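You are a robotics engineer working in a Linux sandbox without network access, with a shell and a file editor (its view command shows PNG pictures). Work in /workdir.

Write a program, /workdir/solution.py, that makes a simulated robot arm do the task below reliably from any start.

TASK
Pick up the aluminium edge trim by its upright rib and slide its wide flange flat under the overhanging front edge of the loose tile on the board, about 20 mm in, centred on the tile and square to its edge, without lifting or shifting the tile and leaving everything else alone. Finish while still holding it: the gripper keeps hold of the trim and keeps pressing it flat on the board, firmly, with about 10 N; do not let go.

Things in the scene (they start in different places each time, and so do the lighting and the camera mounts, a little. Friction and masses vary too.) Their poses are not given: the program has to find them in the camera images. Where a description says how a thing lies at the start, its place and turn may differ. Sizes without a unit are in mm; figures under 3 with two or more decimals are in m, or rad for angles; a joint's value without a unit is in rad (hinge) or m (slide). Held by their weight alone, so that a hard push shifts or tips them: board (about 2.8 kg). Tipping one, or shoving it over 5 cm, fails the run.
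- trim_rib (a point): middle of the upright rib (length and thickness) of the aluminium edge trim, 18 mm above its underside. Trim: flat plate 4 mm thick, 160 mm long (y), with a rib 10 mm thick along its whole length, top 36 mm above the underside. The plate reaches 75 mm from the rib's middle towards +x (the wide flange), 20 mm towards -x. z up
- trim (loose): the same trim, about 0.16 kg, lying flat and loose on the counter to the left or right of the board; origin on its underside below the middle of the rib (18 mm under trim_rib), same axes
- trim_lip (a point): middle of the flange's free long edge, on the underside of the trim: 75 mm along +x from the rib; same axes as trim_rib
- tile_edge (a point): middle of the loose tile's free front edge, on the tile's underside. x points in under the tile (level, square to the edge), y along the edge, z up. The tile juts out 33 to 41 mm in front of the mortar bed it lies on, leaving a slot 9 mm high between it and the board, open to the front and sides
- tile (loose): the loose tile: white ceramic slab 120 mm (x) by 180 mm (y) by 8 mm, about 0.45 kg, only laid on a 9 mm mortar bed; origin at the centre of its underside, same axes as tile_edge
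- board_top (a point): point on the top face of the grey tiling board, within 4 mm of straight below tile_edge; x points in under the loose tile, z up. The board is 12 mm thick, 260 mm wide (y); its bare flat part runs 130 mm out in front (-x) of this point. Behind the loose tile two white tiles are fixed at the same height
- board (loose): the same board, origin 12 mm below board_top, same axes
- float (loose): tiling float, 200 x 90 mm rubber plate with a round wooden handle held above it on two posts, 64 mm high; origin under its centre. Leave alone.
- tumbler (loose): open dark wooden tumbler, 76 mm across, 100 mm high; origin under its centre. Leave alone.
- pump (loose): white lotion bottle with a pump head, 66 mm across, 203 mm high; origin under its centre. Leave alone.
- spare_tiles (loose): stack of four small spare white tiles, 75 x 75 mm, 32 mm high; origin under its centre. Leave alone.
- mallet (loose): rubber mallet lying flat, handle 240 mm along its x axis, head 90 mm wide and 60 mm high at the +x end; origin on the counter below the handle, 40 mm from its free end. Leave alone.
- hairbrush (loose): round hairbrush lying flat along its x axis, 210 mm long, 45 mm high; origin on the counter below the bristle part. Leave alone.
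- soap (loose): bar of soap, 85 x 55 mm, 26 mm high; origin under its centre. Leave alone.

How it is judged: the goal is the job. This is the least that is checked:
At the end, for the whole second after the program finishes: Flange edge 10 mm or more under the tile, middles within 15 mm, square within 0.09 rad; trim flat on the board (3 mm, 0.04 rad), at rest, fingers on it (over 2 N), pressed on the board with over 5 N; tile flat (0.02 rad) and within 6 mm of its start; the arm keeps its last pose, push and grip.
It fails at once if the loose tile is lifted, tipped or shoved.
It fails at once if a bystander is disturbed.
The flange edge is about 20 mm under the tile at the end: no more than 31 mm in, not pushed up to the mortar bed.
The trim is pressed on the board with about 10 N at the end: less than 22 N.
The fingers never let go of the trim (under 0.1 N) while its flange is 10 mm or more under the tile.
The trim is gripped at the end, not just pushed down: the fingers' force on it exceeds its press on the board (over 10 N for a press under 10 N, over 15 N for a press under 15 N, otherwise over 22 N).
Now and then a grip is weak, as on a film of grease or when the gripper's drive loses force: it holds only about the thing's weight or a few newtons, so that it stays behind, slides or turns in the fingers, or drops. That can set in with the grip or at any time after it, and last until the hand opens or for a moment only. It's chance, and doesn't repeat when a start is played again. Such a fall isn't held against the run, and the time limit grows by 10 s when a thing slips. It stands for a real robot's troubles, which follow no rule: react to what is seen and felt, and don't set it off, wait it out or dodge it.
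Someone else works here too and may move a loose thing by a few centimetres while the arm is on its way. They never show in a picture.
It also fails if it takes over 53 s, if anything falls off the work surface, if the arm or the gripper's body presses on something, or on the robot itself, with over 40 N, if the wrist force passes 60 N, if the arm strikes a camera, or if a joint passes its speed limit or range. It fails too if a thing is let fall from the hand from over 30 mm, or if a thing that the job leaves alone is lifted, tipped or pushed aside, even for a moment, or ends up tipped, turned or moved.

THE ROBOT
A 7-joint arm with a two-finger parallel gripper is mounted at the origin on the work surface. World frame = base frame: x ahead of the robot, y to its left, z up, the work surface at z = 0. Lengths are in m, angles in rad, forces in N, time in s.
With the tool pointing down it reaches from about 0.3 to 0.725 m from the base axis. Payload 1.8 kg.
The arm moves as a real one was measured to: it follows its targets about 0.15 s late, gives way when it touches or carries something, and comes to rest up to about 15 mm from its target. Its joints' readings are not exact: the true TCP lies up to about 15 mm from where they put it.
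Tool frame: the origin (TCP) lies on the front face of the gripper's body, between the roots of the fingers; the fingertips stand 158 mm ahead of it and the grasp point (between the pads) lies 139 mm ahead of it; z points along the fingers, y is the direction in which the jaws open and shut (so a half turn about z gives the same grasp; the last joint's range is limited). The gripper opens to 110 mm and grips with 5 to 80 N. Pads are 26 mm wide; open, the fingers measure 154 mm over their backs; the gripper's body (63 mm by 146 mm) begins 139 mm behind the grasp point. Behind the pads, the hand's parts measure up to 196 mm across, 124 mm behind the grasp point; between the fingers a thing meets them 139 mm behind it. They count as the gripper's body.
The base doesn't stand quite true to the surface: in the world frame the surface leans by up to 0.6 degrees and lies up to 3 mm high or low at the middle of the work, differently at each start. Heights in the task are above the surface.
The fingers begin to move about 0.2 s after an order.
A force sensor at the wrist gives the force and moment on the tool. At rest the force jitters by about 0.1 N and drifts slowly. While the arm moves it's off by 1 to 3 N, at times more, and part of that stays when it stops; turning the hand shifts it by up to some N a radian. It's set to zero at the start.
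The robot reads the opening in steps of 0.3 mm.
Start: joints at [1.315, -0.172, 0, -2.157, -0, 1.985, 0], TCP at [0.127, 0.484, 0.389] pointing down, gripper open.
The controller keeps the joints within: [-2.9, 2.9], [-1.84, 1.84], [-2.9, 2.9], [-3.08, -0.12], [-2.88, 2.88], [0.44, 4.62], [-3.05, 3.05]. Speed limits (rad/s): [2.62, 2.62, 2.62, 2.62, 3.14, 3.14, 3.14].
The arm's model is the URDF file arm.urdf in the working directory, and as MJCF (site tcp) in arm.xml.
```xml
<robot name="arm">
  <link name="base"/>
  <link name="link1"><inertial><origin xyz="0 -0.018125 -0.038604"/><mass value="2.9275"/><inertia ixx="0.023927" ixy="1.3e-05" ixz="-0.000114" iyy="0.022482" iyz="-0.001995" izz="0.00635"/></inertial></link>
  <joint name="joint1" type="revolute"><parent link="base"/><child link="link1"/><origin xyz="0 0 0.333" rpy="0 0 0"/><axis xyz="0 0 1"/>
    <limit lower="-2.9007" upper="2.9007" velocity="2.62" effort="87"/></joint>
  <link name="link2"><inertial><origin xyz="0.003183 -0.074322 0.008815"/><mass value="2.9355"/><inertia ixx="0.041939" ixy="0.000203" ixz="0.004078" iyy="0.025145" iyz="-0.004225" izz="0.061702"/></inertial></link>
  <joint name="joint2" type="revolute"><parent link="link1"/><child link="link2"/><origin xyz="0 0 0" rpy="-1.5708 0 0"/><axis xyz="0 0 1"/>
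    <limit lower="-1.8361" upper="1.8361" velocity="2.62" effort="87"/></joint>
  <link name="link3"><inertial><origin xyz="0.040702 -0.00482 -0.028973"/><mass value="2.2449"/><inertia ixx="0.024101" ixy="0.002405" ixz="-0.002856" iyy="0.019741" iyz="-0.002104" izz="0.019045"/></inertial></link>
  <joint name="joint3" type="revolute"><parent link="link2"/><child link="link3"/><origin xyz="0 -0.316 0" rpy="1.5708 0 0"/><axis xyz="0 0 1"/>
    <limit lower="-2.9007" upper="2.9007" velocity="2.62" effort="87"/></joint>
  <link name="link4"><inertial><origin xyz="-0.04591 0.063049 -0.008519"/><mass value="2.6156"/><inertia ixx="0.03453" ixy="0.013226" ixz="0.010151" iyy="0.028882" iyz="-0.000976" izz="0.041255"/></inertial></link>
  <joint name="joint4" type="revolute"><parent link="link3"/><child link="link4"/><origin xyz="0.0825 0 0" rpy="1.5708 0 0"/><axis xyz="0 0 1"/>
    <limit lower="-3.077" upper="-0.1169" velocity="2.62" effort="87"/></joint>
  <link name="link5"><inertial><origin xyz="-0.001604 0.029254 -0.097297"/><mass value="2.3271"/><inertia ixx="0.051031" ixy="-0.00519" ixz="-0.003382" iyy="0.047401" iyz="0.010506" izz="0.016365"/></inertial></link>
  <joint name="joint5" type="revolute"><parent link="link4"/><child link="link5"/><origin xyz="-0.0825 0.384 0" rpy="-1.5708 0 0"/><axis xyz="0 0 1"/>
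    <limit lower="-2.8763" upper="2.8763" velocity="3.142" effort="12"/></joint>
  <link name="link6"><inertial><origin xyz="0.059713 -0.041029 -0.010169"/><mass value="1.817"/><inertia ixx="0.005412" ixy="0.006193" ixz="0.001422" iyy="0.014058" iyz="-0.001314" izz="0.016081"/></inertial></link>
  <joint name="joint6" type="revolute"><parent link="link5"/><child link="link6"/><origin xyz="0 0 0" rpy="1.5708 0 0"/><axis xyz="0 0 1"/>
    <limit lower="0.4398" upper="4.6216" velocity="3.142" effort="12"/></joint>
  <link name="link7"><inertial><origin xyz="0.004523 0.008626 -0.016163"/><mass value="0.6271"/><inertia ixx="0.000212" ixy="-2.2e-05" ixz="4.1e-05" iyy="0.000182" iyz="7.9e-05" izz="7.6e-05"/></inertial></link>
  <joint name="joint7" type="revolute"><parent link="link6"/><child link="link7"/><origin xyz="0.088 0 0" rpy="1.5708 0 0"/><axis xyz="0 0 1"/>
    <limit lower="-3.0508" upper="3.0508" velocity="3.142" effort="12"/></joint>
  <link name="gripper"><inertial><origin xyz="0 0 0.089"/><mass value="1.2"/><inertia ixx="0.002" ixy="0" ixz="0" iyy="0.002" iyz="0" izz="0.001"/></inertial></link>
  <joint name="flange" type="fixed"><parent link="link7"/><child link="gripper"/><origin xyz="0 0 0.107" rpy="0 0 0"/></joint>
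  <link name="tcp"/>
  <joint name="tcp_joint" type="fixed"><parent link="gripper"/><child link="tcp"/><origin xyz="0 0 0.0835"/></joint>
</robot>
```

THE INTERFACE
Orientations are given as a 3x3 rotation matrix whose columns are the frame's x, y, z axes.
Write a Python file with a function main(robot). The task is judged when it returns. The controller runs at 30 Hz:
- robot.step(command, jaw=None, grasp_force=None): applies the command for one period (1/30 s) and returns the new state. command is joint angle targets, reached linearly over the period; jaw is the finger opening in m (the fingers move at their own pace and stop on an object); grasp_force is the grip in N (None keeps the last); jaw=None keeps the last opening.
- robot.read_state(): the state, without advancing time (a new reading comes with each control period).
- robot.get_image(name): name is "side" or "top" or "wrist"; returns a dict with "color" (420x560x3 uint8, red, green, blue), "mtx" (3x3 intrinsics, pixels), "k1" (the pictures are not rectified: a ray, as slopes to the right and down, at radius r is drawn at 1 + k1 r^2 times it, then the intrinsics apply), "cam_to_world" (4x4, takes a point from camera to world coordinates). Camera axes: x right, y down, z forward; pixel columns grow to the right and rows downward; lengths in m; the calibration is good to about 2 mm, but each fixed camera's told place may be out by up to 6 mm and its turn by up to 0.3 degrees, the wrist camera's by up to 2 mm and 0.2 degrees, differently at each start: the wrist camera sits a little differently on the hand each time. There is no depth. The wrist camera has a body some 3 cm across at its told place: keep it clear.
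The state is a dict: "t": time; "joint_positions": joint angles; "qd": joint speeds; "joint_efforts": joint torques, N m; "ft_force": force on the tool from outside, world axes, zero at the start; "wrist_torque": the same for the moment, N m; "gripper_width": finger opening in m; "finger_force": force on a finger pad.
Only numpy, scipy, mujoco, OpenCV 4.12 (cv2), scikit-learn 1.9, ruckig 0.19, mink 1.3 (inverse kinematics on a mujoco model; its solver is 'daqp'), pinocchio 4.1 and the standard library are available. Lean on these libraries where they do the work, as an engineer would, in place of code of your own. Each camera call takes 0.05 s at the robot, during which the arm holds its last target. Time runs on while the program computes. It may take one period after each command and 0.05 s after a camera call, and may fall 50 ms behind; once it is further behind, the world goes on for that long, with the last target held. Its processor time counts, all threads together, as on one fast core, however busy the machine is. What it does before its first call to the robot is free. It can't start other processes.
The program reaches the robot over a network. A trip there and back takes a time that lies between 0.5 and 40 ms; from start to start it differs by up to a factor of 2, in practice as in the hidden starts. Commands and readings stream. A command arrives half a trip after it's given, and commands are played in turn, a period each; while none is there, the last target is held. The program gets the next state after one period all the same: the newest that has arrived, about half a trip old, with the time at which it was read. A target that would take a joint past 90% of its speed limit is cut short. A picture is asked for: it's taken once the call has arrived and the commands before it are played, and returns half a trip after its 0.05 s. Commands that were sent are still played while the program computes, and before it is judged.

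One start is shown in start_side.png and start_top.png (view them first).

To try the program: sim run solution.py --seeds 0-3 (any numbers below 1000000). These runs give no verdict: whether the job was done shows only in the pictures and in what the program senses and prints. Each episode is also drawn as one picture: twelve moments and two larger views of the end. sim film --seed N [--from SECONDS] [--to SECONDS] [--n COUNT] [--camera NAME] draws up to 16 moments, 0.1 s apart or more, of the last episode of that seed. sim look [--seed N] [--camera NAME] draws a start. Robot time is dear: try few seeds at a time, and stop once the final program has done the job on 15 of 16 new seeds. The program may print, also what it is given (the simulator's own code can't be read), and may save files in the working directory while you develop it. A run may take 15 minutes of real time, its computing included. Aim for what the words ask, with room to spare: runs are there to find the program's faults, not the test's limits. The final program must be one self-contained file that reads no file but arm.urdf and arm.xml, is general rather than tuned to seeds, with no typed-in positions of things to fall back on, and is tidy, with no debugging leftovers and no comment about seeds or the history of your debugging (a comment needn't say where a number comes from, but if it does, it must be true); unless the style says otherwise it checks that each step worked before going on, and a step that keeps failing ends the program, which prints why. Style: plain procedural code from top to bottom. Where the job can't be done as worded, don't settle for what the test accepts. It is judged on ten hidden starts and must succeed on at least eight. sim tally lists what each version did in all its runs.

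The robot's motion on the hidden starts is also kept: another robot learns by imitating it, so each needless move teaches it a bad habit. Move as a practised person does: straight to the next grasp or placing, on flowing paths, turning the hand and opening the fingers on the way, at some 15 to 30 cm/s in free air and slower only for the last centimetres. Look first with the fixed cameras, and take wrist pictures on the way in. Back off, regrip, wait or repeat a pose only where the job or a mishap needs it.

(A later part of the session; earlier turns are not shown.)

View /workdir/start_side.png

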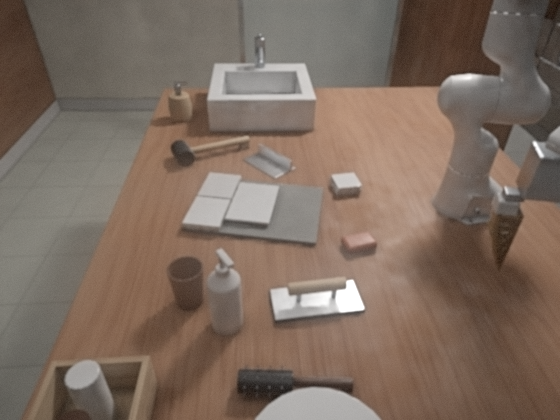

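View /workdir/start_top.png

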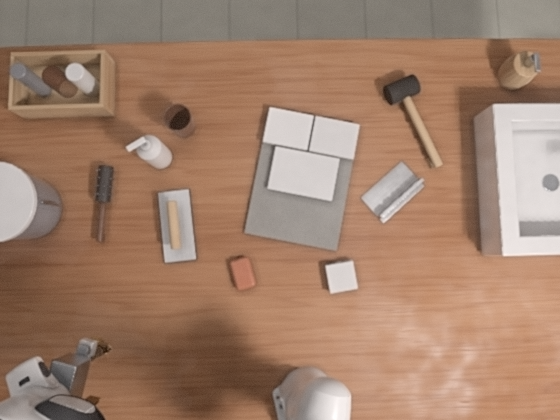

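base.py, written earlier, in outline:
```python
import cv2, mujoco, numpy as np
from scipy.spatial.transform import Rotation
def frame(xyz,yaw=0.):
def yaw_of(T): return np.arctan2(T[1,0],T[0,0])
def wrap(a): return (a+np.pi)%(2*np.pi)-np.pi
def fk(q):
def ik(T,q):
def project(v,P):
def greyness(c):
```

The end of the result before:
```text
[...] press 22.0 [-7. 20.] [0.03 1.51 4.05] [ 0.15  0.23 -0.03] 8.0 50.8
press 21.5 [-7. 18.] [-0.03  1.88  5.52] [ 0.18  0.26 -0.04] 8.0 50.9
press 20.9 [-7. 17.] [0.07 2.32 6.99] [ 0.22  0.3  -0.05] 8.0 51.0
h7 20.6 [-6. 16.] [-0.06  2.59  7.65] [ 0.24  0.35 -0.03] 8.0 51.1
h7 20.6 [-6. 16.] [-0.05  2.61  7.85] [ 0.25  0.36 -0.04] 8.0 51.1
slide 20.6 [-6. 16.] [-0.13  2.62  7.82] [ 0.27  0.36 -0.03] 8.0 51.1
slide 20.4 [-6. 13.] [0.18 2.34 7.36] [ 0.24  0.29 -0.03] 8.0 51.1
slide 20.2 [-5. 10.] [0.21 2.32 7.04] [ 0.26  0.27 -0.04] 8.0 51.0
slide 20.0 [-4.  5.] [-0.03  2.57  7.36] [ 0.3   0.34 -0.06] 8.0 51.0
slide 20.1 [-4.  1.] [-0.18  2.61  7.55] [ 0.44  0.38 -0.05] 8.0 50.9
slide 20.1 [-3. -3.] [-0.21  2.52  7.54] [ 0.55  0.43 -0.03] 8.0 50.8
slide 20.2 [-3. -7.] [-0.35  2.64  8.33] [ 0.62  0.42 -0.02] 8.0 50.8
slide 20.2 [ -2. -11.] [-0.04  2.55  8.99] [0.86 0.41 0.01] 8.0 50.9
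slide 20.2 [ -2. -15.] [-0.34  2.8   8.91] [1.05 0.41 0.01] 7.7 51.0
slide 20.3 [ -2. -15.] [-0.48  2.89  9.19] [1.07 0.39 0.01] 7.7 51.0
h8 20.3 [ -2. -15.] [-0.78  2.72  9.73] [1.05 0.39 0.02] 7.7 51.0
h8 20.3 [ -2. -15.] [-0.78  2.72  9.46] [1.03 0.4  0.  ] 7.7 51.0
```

```bash
cd /workdir; cat > p1.py <<'E'
"""Slide the edge trim's flange under the loose tile and keep it pressed on the board.

The top camera gives rough poses. Wrist pictures on the way give the trim and the tile
relative to the hand, so that errors of the joint readings cancel. The wrist's force and
moment keep the trim pressed and flat while it slides in.

Poses are 4x4 matrices. The "hand" frame lies between the fingertips, z up along the
fingers, y across the jaws. The "tile" frame lies on the board below the middle of the
tile's front edge, x pointing in under the tile.
"""
from types import SimpleNamespace

import cv2
import mink
import mujoco
import numpy as np
import ruckig
from scipy.optimize import least_squares
from scipy.spatial.transform import Rotation

cv2.setNumThreads(1)
inv, norm = np.linalg.inv, np.linalg.norm

# Robot
DT = 1 / 30
TIP = 0.158                 # fingertips ahead of the TCP
WRIST = 0.3485              # the point the moment is taken about, behind the fingertips
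MODEL = mujoco.MjModel.from_xml_path("arm.xml")
DATA = mujoco.MjData(MODEL)

# Things
LIP, HEEL, HALF_LENGTH = 0.075, -0.020, 0.080
PLATE_TOP, RIB_TOP, HALF_RIB = 0.004, 0.036, 0.005
TILE_DEPTH, TILE_HALF_WIDTH, TILE_TOP = 0.120, 0.090, 0.017
BOARD_LENGTH, BOARD_HALF_WIDTH, BOARD_FRONT, BOARD_TOP = 0.356, 0.130, -0.130, 0.012

# Job
DEPTH = 0.020               # flange under the tile at the end
GAP = 0.020                 # flange in front of the tile when it is set down
PRESS = 10.5                # N between trim and board
GRIP = 50.0
OPENING = 0.050
GRASP_HEIGHT = 0.009        # fingertips above the trim's underside
HOVER_HEIGHT = 0.060
LOOK_HEIGHT = 0.140
CARRY_HEIGHT = 0.075        # trim's underside above the counter
SPEED = 0.28
TURN_SPEED = 1.4
ATTEMPTS = 5


# ---------------------------------------------------------------- geometry

def frame(x=0.0, y=0.0, z=0.0, yaw=0.0, tilt_x=0.0, tilt_y=0.0):
    """Pose from six coordinates: turned about z, then tilted about the parent's x and y."""
    c, s = np.cos(yaw), np.sin(yaw)
    pose = np.array([[c, -s, 0, x], [s, c, 0, y], [0, 0, 1, z], [0, 0, 0, 1.0]])
    pose[:3, :3] = cv2.Rodrigues(np.array([tilt_x, tilt_y, 0.0]))[0] @ pose[:3, :3]
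    return pose


def coords(pose):
    """The six coordinates that frame() makes this pose from."""
    axis = np.array([-pose[1, 2], pose[0, 2], 0.0])
    tilt = axis / np.sinc(np.arctan2(norm(axis), pose[2, 2]) / np.pi)
    level = cv2.Rodrigues(-tilt)[0] @ pose[:3, :3]
    return np.r_[pose[:3, 3], np.arctan2(level[1, 0], level[0, 0]), tilt[:2]]


def wrap(angle):
    return (angle + np.pi) % (2 * np.pi) - np.pi


def difference(a, b):
    """a - b for two sets of coordinates, the yaw the short way round."""
    change = a - b
    change[3] = wrap(change[3])
    return change


def levelled(pose):
    return frame(*coords(pose)[:4])


def apply(pose, points):
    return np.asarray(points) @ pose[:3, :3].T + pose[:3, 3]


def rectangle(x0, x1, half_width, z):
    """The four edges of a level rectangle, anticlockwise from above, beginning with the one at x0."""
    corners = np.array([[x0, half_width, z], [x0, -half_width, z], [x1, -half_width, z], [x1, half_width, z]])
    return np.stack([corners, np.roll(corners, -1, axis=0)], axis=1)


PLATE_EDGES = rectangle(HEEL, LIP, HALF_LENGTH, PLATE_TOP)
TRIM_EDGES = np.r_[PLATE_EDGES, rectangle(-HALF_RIB, HALF_RIB, HALF_LENGTH, RIB_TOP)[::2]]
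TILE_EDGES = rectangle(0, TILE_DEPTH, TILE_HALF_WIDTH, TILE_TOP)
BOARD_EDGES = rectangle(BOARD_FRONT, TILE_DEPTH, BOARD_HALF_WIDTH, 0)[[0, 1, 3]]


# ---------------------------------------------------------------- top camera

def project(view, points):
    """Pixel positions of world points."""
    camera, mtx = view["cam_to_world"], view["mtx"]
    local = (points - camera[:3, 3]) @ camera[:3, :3]
    slopes = local[..., :2] / np.maximum(local[..., 2:], 0.01)
    radius2 = np.minimum((slopes ** 2).sum(-1, keepdims=True), 2)
    return slopes * (1 + view["k1"] * radius2) * mtx.diagonal()[:2] + mtx[:2, 2]


def sample(image, pixels):
    values = cv2.remap(image, pixels.reshape(len(pixels), -1, 2).astype(np.float32), None, cv2.INTER_LINEAR)
    return values.reshape(pixels.shape[:-1] + image.shape[2:])


def redness(color):
    """About 0.3 on the wooden counter and near 0 on metal, board and tiles, in light or shade."""
    red, blue = color[..., 0].astype(np.float32), color[..., 2].astype(np.float32)
    return (red - blue) / (red + blue + 20)


def greyness(color):
    return np.clip((0.17 - redness(color)) / 0.11, 0, 1)


def blank_out(mask, view, points, margin):
    """Clear the outline of some world points in a mask, with a margin in pixels."""
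    hull = cv2.convexHull(project(view, points.reshape(-1, 3)).round().astype(np.int32))
    cv2.fillConvexPoly(mask, hull, 0)
    cv2.polylines(mask, [hull], True, 0, 2 * margin)


def find_grey_rectangle(view, size, z, degrees):
    """Centre pose and score (1 at best) of the best grey rectangle with wood on all four sides."""
    cell, half, border, middle = 0.004, 150, 3, 0.5
    steps = np.arange(-half, half + 1) * cell
    x, y = np.meshgrid(middle + steps, steps)
    plan = sample(greyness(view["color"]), project(view, np.stack([x, y, np.full_like(x, z)], -1)))
    nx, ny = (int(side / cell / 2) * 2 + 1 for side in size)
    best_pose, best_score = None, -np.inf
    for angle in degrees:
        turned = cv2.warpAffine(plan, cv2.getRotationMatrix2D((half, half), angle, 1), plan.shape)
        score = cv2.blur(turned, (nx, ny))
        for strip, reach, axis in (((border, ny), nx // 2 + border, 1), ((nx, border), ny // 2 + border, 0)):
            outside = cv2.blur(turned, strip)
            score -= 0.25 * np.maximum(np.roll(outside, reach, axis), np.roll(outside, -reach, axis)) ** 2
        _, peak, _, (column, row) = cv2.minMaxLoc(score)
        if peak > best_score:
            best_pose, best_score = frame(middle, 0, 0, np.radians(angle)) @ frame(steps[column], steps[row]), peak
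    return best_pose, best_score


def survey(view):
    """Rough trim and tile poses, and a picture mask of the bystanders that may be tall."""
    plate, plate_score = find_grey_rectangle(view, (LIP - HEEL, 2 * HALF_LENGTH), PLATE_TOP, range(0, 180, 6))
    board, board_score = find_grey_rectangle(view, (BOARD_LENGTH, 2 * BOARD_HALF_WIDTH), 0.02, range(-45, 46, 3))
    if min(plate_score, board_score) < 0.6:
        raise RuntimeError("the top camera does not show the trim and the board")

    # The rib stands on the half of the plate that shows more stripes.
    x, y = np.meshgrid(np.linspace(-0.04, 0.04, 41), np.linspace(-0.065, 0.065, 41))
    points = apply(plate, np.stack([x, y, np.full_like(x, PLATE_TOP)], -1))
    stripes = np.abs(np.diff(sample(view["color"], project(view, points)).mean(axis=(0, 2))))
    if stripes[:20].sum() < stripes[20:].sum():
        plate = plate @ frame(yaw=np.pi)
    trim = plate @ frame(x=-(LIP + HEEL) / 2)
    tile = board @ frame(x=-BOARD_LENGTH / 2 - BOARD_FRONT, z=BOARD_TOP)

    # Grey or dark things count as tall, but for the board, the trim and the spare tiles.
    red = view["color"][..., 0]
    tall = ((greyness(view["color"]) > 0.7) | (red < 0.7 * cv2.medianBlur(red.copy(), 61))).astype(np.uint8)
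    blank_out(tall, view, apply(board, rectangle(-BOARD_LENGTH / 2, BOARD_LENGTH / 2, BOARD_HALF_WIDTH, 0.02)), 5)
    blank_out(tall, view, apply(trim, TRIM_EDGES), 4)
    spares, spares_score = find_grey_rectangle(view, (0.075, 0.075), 0.032, range(0, 90, 10))
    if spares_score > 0.9:
        blank_out(tall, view, apply(spares, rectangle(-0.04, 0.04, 0.04, 0.032)), 4)
    return trim, tile, cv2.morphologyEx(tall, cv2.MORPH_OPEN, np.ones((7, 7), np.uint8))


# ---------------------------------------------------------------- wrist camera

def prepare_wrist_view(picture, mount, opening):
    """Add the hand's pose, brightness and colour channels, and a mask of what the gripper leaves clear."""
    view = dict(picture, hand=picture["cam_to_world"] @ inv(mount))
    brightness = np.log(cv2.cvtColor(view["color"], cv2.COLOR_RGB2GRAY) + np.float32(30))
    view["channels"] = cv2.GaussianBlur(cv2.merge([brightness, 2 * redness(view["color"])]), (0, 0), 0.7)
    view["clear"] = np.zeros(brightness.shape, np.uint8)
    view["clear"][2:-2, 2:-2] = 1
    outline = ((0, 0), (0.002, 0), (0.030, 0.07), (0.042, 0.12), (0.042, TIP), (0, TIP))
    for side in (-1, 1):
        finger = [(x, side * (opening / 2 + y), z) for x in (-0.014, 0.014) for y, z in outline]
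        blank_out(view["clear"], view, apply(view["hand"], finger), 6)
    blank_out(view["clear"], view, apply(view["hand"], rectangle(-0.03, 0.03, 0.1, TIP)), 2)
    return view


def search_edges(view, clear, edges, guesses, reach, count):
    """Shift each guessed pose by up to `reach` over the picture; return those that best meet edges."""
    scale = 2
    small = cv2.GaussianBlur(cv2.pyrDown(view["channels"]), (0, 0), 1.0)
    usable = cv2.erode(clear[::scale, ::scale], np.ones((3, 3), np.uint8))[..., None]
    camera = view["cam_to_world"]
    depth = apply(inv(camera), guesses[0][:3, 3])[2]
    span = int(reach / max(depth, 0.15) * view["mtx"][0, 0] / scale)
    windows = []
    for dx, dy in ((1, 0), (0, 1)):
        gradient = np.clip(cv2.Sobel(small, -1, dx, dy, scale=1 / 8), -0.06, 0.06) * usable
        windows.append(cv2.copyMakeBorder(gradient, *[2 * span + 1] * 4, cv2.BORDER_CONSTANT))
    along = np.linspace(0.05, 0.95, 10)[:, None]
    points = edges[:, :1] * (1 - along) + edges[:, 1:] * along
    width = 2 * span + 1
    found = []
    for guess in guesses:
        pixels = project(view, apply(guess, points)) / scale
        corners = np.clip(pixels.round().astype(int) + span + 1, 0, np.add(small.shape[1::-1], width))
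        score = 0
        for line, cells in zip(pixels, corners.tolist()):
            du, dv = ((line[-1] - line[0]) / norm(line[-1] - line[0])).tolist()
            gx, gy = (sum(g[v:v + width, u:u + width] for u, v in cells) for g in windows)
            across = (gx * dv - gy * du) / len(cells)
            strength = np.sqrt(across[..., 0] ** 2 + across[..., 1] ** 2)
            score = score + strength / (strength + 0.04)
        _, peak, _, place = cv2.minMaxLoc(score)
        found.append((peak, guess, (np.array(place) - span) * scale))
    poses = []
    for _, guess, shift in sorted(found, key=lambda entry: -entry[0])[:count]:
        probes = project(view, apply(guess, edges.mean(axis=(0, 1))) + [[0, 0, 0], [0.01, 0, 0], [0, 0.01, 0]])
        poses.append(frame(*0.01 * np.linalg.solve((probes[1:] - probes[0]).T, shift)) @ guess)
    return poses


def fit_edges(view, clear, edges, guess, slack, bright_inside=False):
    """Fit a pose to the picture's edges, held to the guess by `slack` (its six expected errors).

    Returns the pose and the share of the visible edge pieces that lie on an edge in the picture.
    """
    pieces = np.concatenate([np.linspace(a, b, 8 * round(norm(b - a) / 0.018) + 2)[1:-1].reshape(-1, 8, 3)
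                             for a, b in edges])
    change = np.zeros(6)
    for radius in (8, 4, 2.5):
        pixels = project(view, apply(guess @ frame(*change), pieces))
        tangent = pixels[:, -1] - pixels[:, 0]
        outward = tangent[:, ::-1] * [-1, 1] / norm(tangent, axis=1, keepdims=True)
        offsets = np.arange(-radius - 0.5, radius + 0.6, 0.25)
        probes = pixels[:, :, None] + offsets[:, None] * outward[:, None, None]
        seen = sample(clear, pixels).all(axis=1)
        if seen.sum() < 8:
            return guess, 0.0
        profile = sample(view["channels"], probes[seen]).mean(axis=1)
        slope = profile[:, 4:] - profile[:, :-4]
        strength = -slope[..., 0] if bright_inside else norm(slope, axis=2)
        offsets = offsets[2:-2]
        strength = strength * sample(clear, probes[seen]).all(axis=1)[:, 2:-2] * np.exp(-0.5 * (offsets / radius) ** 2)
        sharp = strength.max(axis=1) > 0.015
        middles, outward = pieces[seen].mean(axis=1), outward[seen]
        targets = pixels[seen].mean(axis=1) + offsets[strength.argmax(axis=1), None] * outward

        def misses(change):
            return ((project(view, apply(guess @ frame(*change), middles)) - targets) * outward).sum(axis=1) * sharp

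        def residuals(change):
            miss = misses(change) / (radius / 4)
            return np.r_[np.sign(miss) * np.sqrt(np.log1p(miss ** 2)), change / slack]

        change = least_squares(residuals, change, method="lm", x_scale=slack, ftol=1e-3).x
    return guess @ frame(*change), np.mean(sharp & (np.abs(misses(change)) < 1.0))


def locate_trim(view, guess, lost=False):
    """The trim lying near its guessed pose, or anywhere around it if it was lost. None if not seen."""
    turns = np.radians(np.arange(0, 360, 4) if lost else np.arange(-20, 21, 4))
    middle = frame(x=(LIP + HEEL) / 2)
    guesses = [guess @ middle @ frame(yaw=turn) @ inv(middle) for turn in turns]
    starts = search_edges(view, view["clear"], TRIM_EDGES, guesses, *((0.14, 10) if lost else (0.06, 2)))
    slack = np.array([0.01, 0.01, 0.02, 0.1, 0.1, 0.1])
    fits = [fit_edges(view, view["clear"], TRIM_EDGES, start, slack) for start in starts]
    pose, support = max(fits, key=lambda fit: fit[1])
    view["support"] = support #DBG
    return pose if support > 0.7 else None


def locate_held_trim(view, held):
    """The trim's pose in the hand, starting from the pose it last had there. None if not seen."""
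    slack = np.array([0.003, 0.01, 0.004, 0.01, 0.05, 0.005])
    pose, support = fit_edges(view, view["clear"], TRIM_EDGES, view["hand"] @ held, slack)
    view["support"] = support #DBG
    return inv(view["hand"]) @ pose if support > 0.6 else None


def locate_tile(view, guess, held, search):
    """The tile near its guessed pose, seen past the held trim. None if not seen."""
    clear = view["clear"].copy()
    blank_out(clear, view, apply(view["hand"] @ held, TRIM_EDGES), 3)
    if search:
        guesses = [guess @ frame(yaw=turn) for turn in np.radians(np.arange(-12, 13, 3))]
        guess, = search_edges(view, clear, np.r_[TILE_EDGES, BOARD_EDGES], guesses, 0.06, 1)
    else:
        clear = view["clear"]
    slack = np.array([0.01, 0.01, 0.01, 0.05, 0.005, 0.005])
    pose, support = fit_edges(view, clear, TILE_EDGES, levelled(guess), slack, bright_inside=True)
    view["support"] = support #DBG
    return pose if support > 0.6 else None
E
cat > dbg.py <<'E'
import cv2,numpy as np
from p1 import project,apply
def draw(v,items,z=2):
    I=v['color'].copy(); I[v['clear']==0]//=2; I=cv2.resize(I,None,fx=z,fy=z,interpolation=cv2.INTER_CUBIC)
    for T,E in items:
        if T is None: continue
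        for a,b in E:
            for p in project(v,apply(T,np.linspace(a,b,14))): cv2.circle(I,tuple(int(k) for k in np.round(((p+.5)*z-.5)*8)),8,(255,0,0),-1,cv2.LINE_AA,3)
    return I
def sheet(O,n,f='m.png'):
    O=O+[O[0]*0]*(-len(O)%n); cv2.imwrite(f,np.vstack([np.hstack(O[i:i+n]) for i in range(0,len(O),n)])[...,::-1])
E
cat > t5.py <<'E'
from p1 import *
from dbg import *
import base,pickle,time
np.set_printoptions(precision=1,suppress=True,linewidth=200)
O=[]
for f in ['3964','3896','3877']:
    L,V=pickle.load(open(f'data/ex_{f}.pkl','rb'))
    t=time.time();trim,tile,tall=survey(V[0]);print(coords(trim)*1e3,coords(tile)*1e3,time.time()-t)
    W=[v for v in V if v['name']=='wrist']; mount=inv(base.fk(W[2]['s']['joint_positions']))@W[2]['cam_to_world']
    for i,v in enumerate(W):
        t=time.time();v=prepare_wrist_view(v,mount,v['s']['gripper_width'])
        if i<6:
            r=locate_trim(v,levelled(trim)); it=[(r,TRIM_EDGES)]
            if r is not None: trim=r
            print(v['tag'],coords(trim)*1e3,'%.2f %.3f'%(v['support'],time.time()-t))
        else:
            if i==6: c=coords(inv(v['hand'])@trim); held=frame(c[0],0,c[2],np.sign(c[3])*np.pi/2)
            h=locate_held_trim(v,held); it=[]
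            print(v['tag'],'held',None if h is None else coords(h)*1e3,'%.2f'%v['support'],end=' ')
            if h is None: h=held
            it=[(v['hand']@h,TRIM_EDGES)]
            if i>7:
                r=locate_tile(v,tile,h,i<11); it.append((r,TILE_EDGES))
                if r is not None: tile=r
                print('tile',coords(tile)*1e3,'%.2f'%v['support'],coords(inv(tile)@v['hand']@h@frame(LIP))*1e3,end='')
            print(' %.3f'%(time.time()-t))
        if i in(2,9,12): O.append(draw(v,it)[100:780,200:900])
sheet(O,3)
v=V[0];O=[]
for s in range(48):
    v['color']=cv2.imread(f'looks/top_{s}.png')[...,::-1].copy()
    trim,tile,tall=survey(v); v['clear']=1-tall; v['color'][tall>0,1]=255
    O.append(draw(v,[(trim,TRIM_EDGES[4:5]),(tile,TILE_EDGES)],1)[90:320,100:490])
sheet(O,5,'m2.png')
E
python t5.py
```

View /workdir/m.png

View /workdir/m2.png

```text
[ 430.6 -247.     0.  2932.2   -0.     0. ] [ 569.    70.1   12.  -314.2   -0.     0. ] 0.07277846336364746
go_mv [ 430.6 -247.     0.  2932.2   -0.     0. ] 0.00 0.010
go_mv [ 430.5 -261.6    5.7 2930.8  -16.3   15. ] 1.00 0.020
above [ 430.4 -261.5    7.3 2931.4   -8.2   -4.7] 0.93 0.018
d1_mv [ 430.4 -261.4    7.  2933.9  -17.3    5.2] 0.97 0.019
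low [ 431.3 -260.1    6.1 2932.7  -17.8   11.4] 0.92 0.021
touch [ 432.4 -258.7    5.7 2938.1    4.5  -13.8] 0.83 0.022
closed held [ -10.3   -0.6   -3.3 1571.2   -0.9    5.3] 0.94  0.006
lifted held [ -10.4   -0.1   -4.8 1568.8    1.     3.1] 0.94  0.006
carry_mv held [ -10.9   -0.5   -4.3 1571.4   -0.4    6.8] 0.88 tile [ 568.7   61.1   22.9 -290.9   -3.2   -3.6] 1.00 [ -70.9    5.9   71.5 1085.7   -7.5   24.3] 0.018
over held [ -10.4   -1.    -2.6 1568.3    1.5   -6.5] 0.88 tile [ 570.9   63.5   24.  -291.4   -3.9   -4.6] 0.83 [-35.    7.1  69.8  36.7 -16.6  14.8] 0.018
hover held [ -10.2   -0.9   -2.9 1569.8    1.5   -0.2] 0.88 tile [ 567.    66.5   23.1 -289.5    0.    -0. ] 1.00 [-29.6   6.7   6.4  35.1 -15.5  20. ] 0.020
pressed held [ -10.2   -0.6   -1.6 1571.6    1.5    0.5] 0.88 tile [ 566.4   67.    22.8 -289.5    0.2   -0. ] 1.00 [-26.6   7.7  -2.1  36.1  -9.2  10.3] 0.012
end held [ -10.8   -1.6  -13.3 1575.6   -4.5   25.4] 1.00 tile [ 565.8   66.9   28.  -288.3   -0.3   -0.2] 1.00 [ 13.8  11.7 -17.4  11.7  28.   -9.2] 0.013
[ 402.5  409.2    0.  2932.2   -0.     0. ] [540.5 -43.   12.  261.8  -0.    0. ] 0.06873679161071777
go_mv [ 415.4  398.     8.7 2936.2    7.3  -18.2] 1.00 0.021
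go_mv [ 415.6  397.3    6.6 2933.     1.5  -16.6] 1.00 0.018
above [ 415.4  397.2    7.  2935.    15.7   -3.9] 1.00 0.018
d1_mv [ 415.3  397.1    6.2 2936.1   14.5   -8. ] 1.00 0.017
low [ 414.1  398.6    6.3 2935.2    6.3   -9.4] 0.89 0.019
touch [ 413.1  399.3    6.5 2935.2    6.9  -18.7] 0.86 0.023
closed held [  -7.6    1.3   -4.5 1568.9    0.   -22.3] 0.88  0.007
lifted held [  -7.5    1.4   -4.6 1572.6   -0.2  -14.3] 0.88  0.007
carry_mv held [  -7.6    0.9   -4.7 1570.4    0.4  -14.4] 0.76 tile [546.6 -60.   19.  271.   -0.1  -0.2] 1.00 [-30.8 159.1  73.3 633.3  -0.6  19.2] 0.020
over held [  -7.3    0.8   -3.5 1571.6    3.1  -19.5] 1.00 tile [547.2 -61.7  17.1 276.   -3.8  -3.1] 0.82 [-32.2  31.3  76.   29.   -5.5  11.8] 0.019
hover held [  -7.5    0.9   -4.  1570.4    3.4   -8.2] 1.00 tile [544.5 -60.2  16.  276.1  -0.2   0.1] 1.00 [-28.4  27.9  12.8  26.6   2.3  17.5] 0.020
pressed held [  -7.4    1.1   -3.9 1571.4    3.3  -22.9] 0.94 tile [544.  -59.8  16.1 275.5  -0.3   0. ] 1.00 [-25.9  26.1   0.2  28.  -16.4   9.8] 0.012
end held [  -8.2    0.4  -18.3 1574.7   -4.9   75.1] 0.88 tile [545.7 -59.   16.9 263.1  -1.1  -5.4] 0.90 [ 10.9  23.8 -14.   42.5  73.4   4.3] 0.019
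[  412.8  -359.1     0.  -1885.     -0.      0. ] [ 657.7  -29.8   12.  -261.8   -0.     0. ] 0.06761908531188965
go_mv [  405.   -369.5     9.9 -1893.2   -29.      7.1] 0.93 0.022
go_mv [  418.7  -380.3     5.4 -1877.3   -29.4   -35.6] 1.00 0.019
above [  418.3  -380.1     3.9 -1882.    -21.    -31.3] 1.00 0.018
d1_mv [  418.2  -379.9     2.6 -1883.4   -22.2   -22.1] 0.98 0.018
low [  419.4  -378.7     2.8 -1881.9   -15.8   -18.6] 0.97 0.021
touch [  420.1  -377.4     1.7 -1878.    -14.3   -12.5] 0.97 0.020
closed held [   19.2    -0.8    -2.9 -1574.     -0.4   -23.4] 1.00  0.007
lifted held [   19.3    -0.6    -3.  -1573.8     0.1   -20.5] 1.00  0.007
carry_mv held [   19.6    -0.9    -4.3 -1575.6    -0.4   -24.7] 0.84 tile [ 651.7  -39.8   20.  -247.6   -2.    -0.9] 0.95 [ -36.7  -73.    74.9 -377.2   18.4   -8.4] 0.018
over held [   19.1     0.2    -0.3 -1572.6     5.2   -10.2] 0.84 tile [ 653.3  -40.    19.8 -248.2   -0.3   -5.7] 0.97 [-23.3  26.7  76.2 -10.5   6.7  -1.6] 0.019
hover held [   19.4    -0.9    -4.9 -1573.1     3.4   -17.1] 0.96 tile [ 650.7  -38.1   18.7 -248.3   -0.7    0.2] 0.93 [-24.7  25.3   7.5 -10.1   9.1  26.8] 0.021
pressed held [   19.2    -1.3    -4.5 -1577.2    -3.4     0.2] 0.88 tile [ 650.3  -37.8   18.5 -245.1    0.1   -0. ] 1.00 [-22.5  25.1  -3.4 -16.9  -6.6  12.3] 0.013
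end held [   19.     -1.     -4.5 -1572.7     3.3    22.5] 0.65 tile [ 650.7  -38.2   22.1 -244.2   -0.9    0.1] 1.00 [ 18.7  27.2  -5.4 -12.9 -24.1 -10.8] 0.013
```

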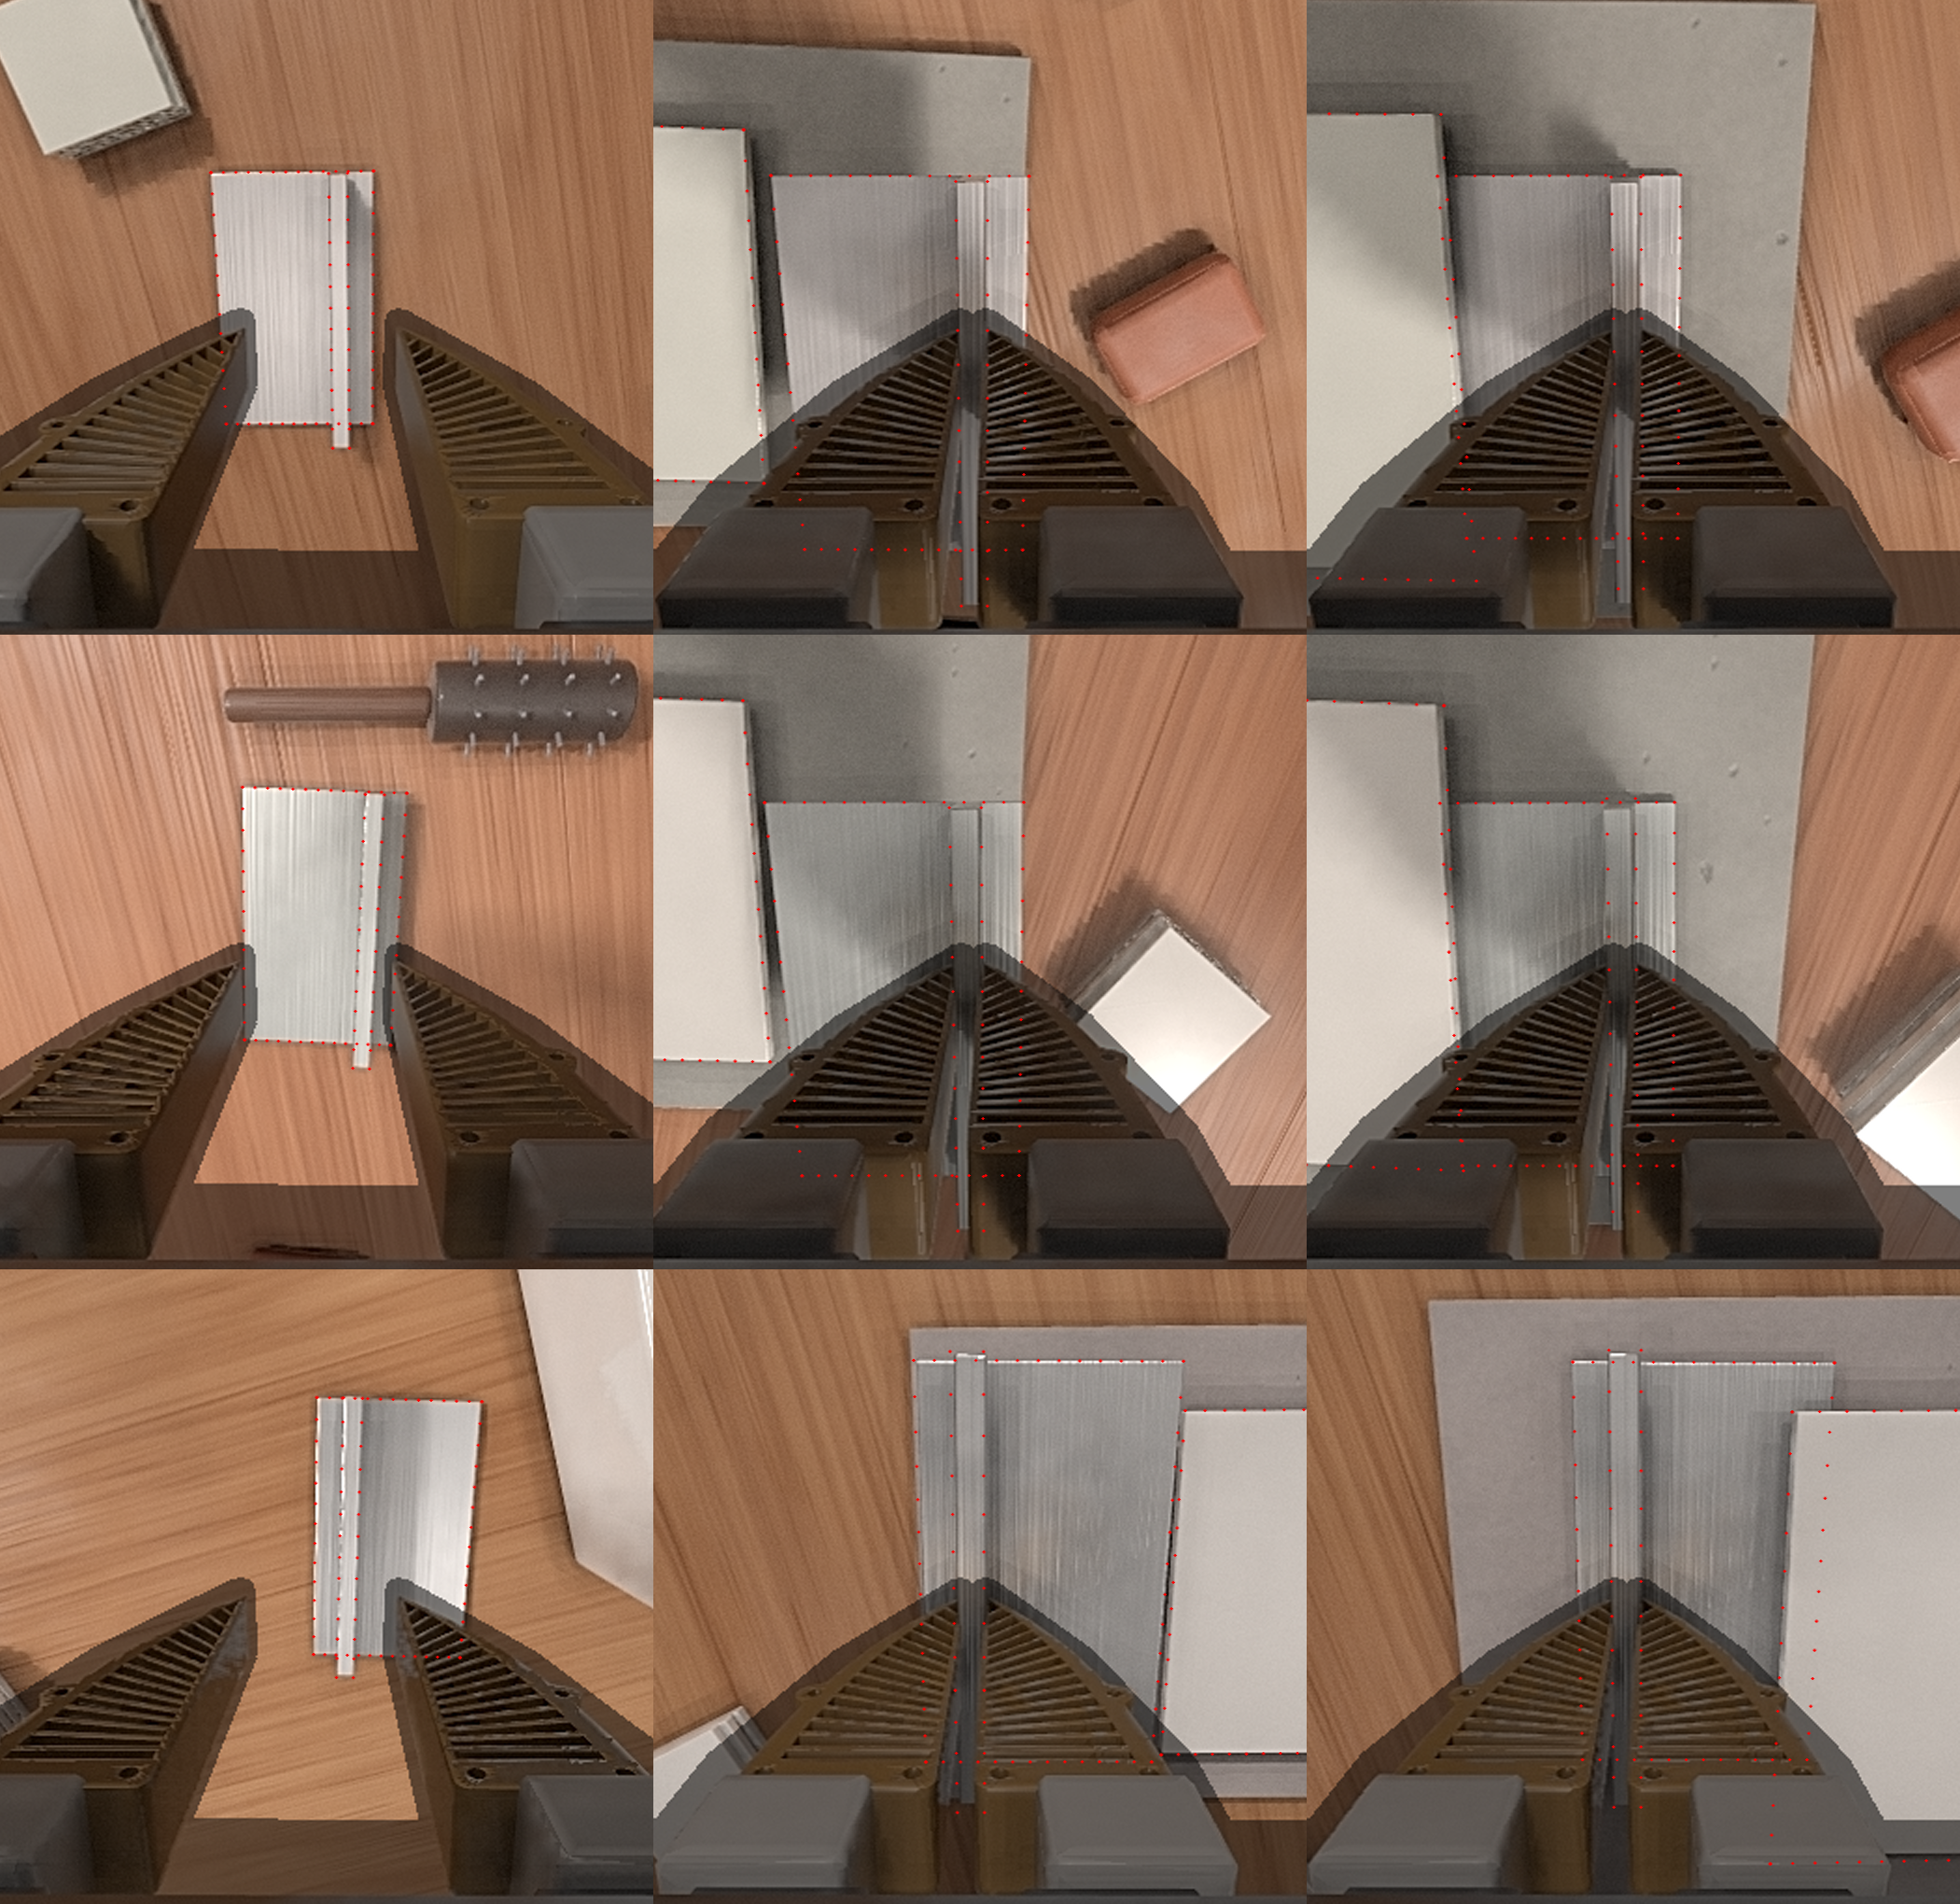

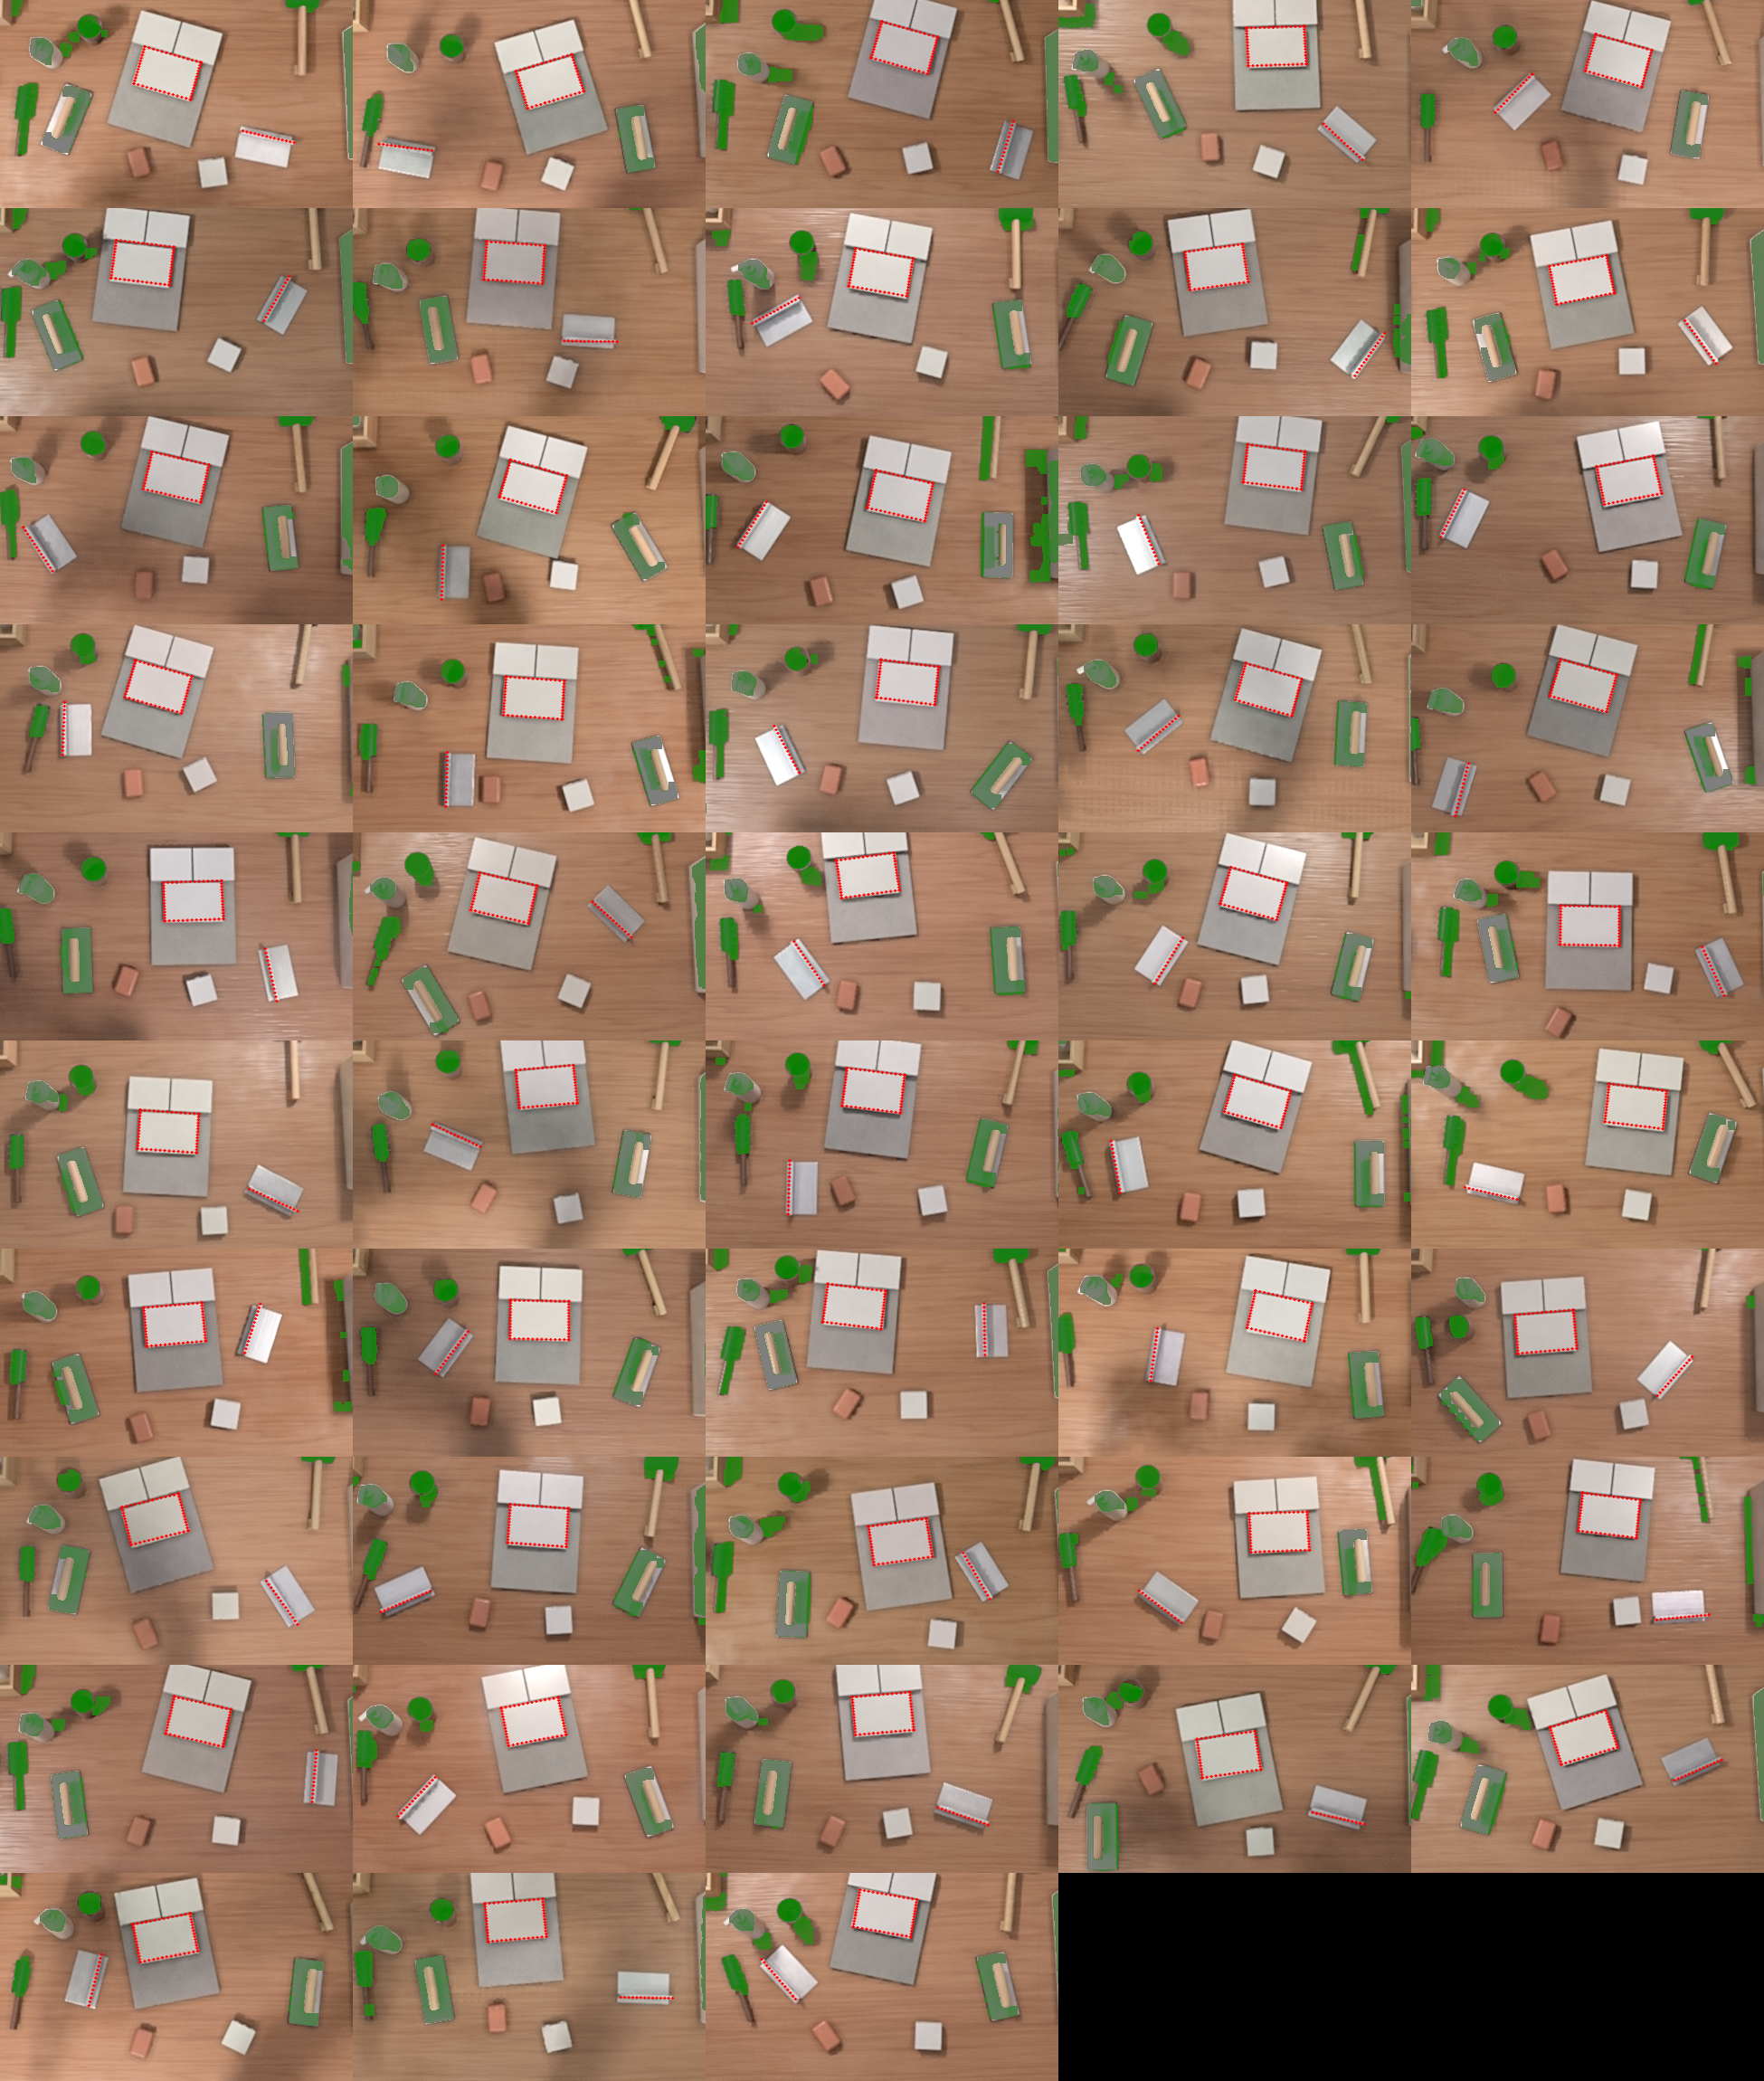

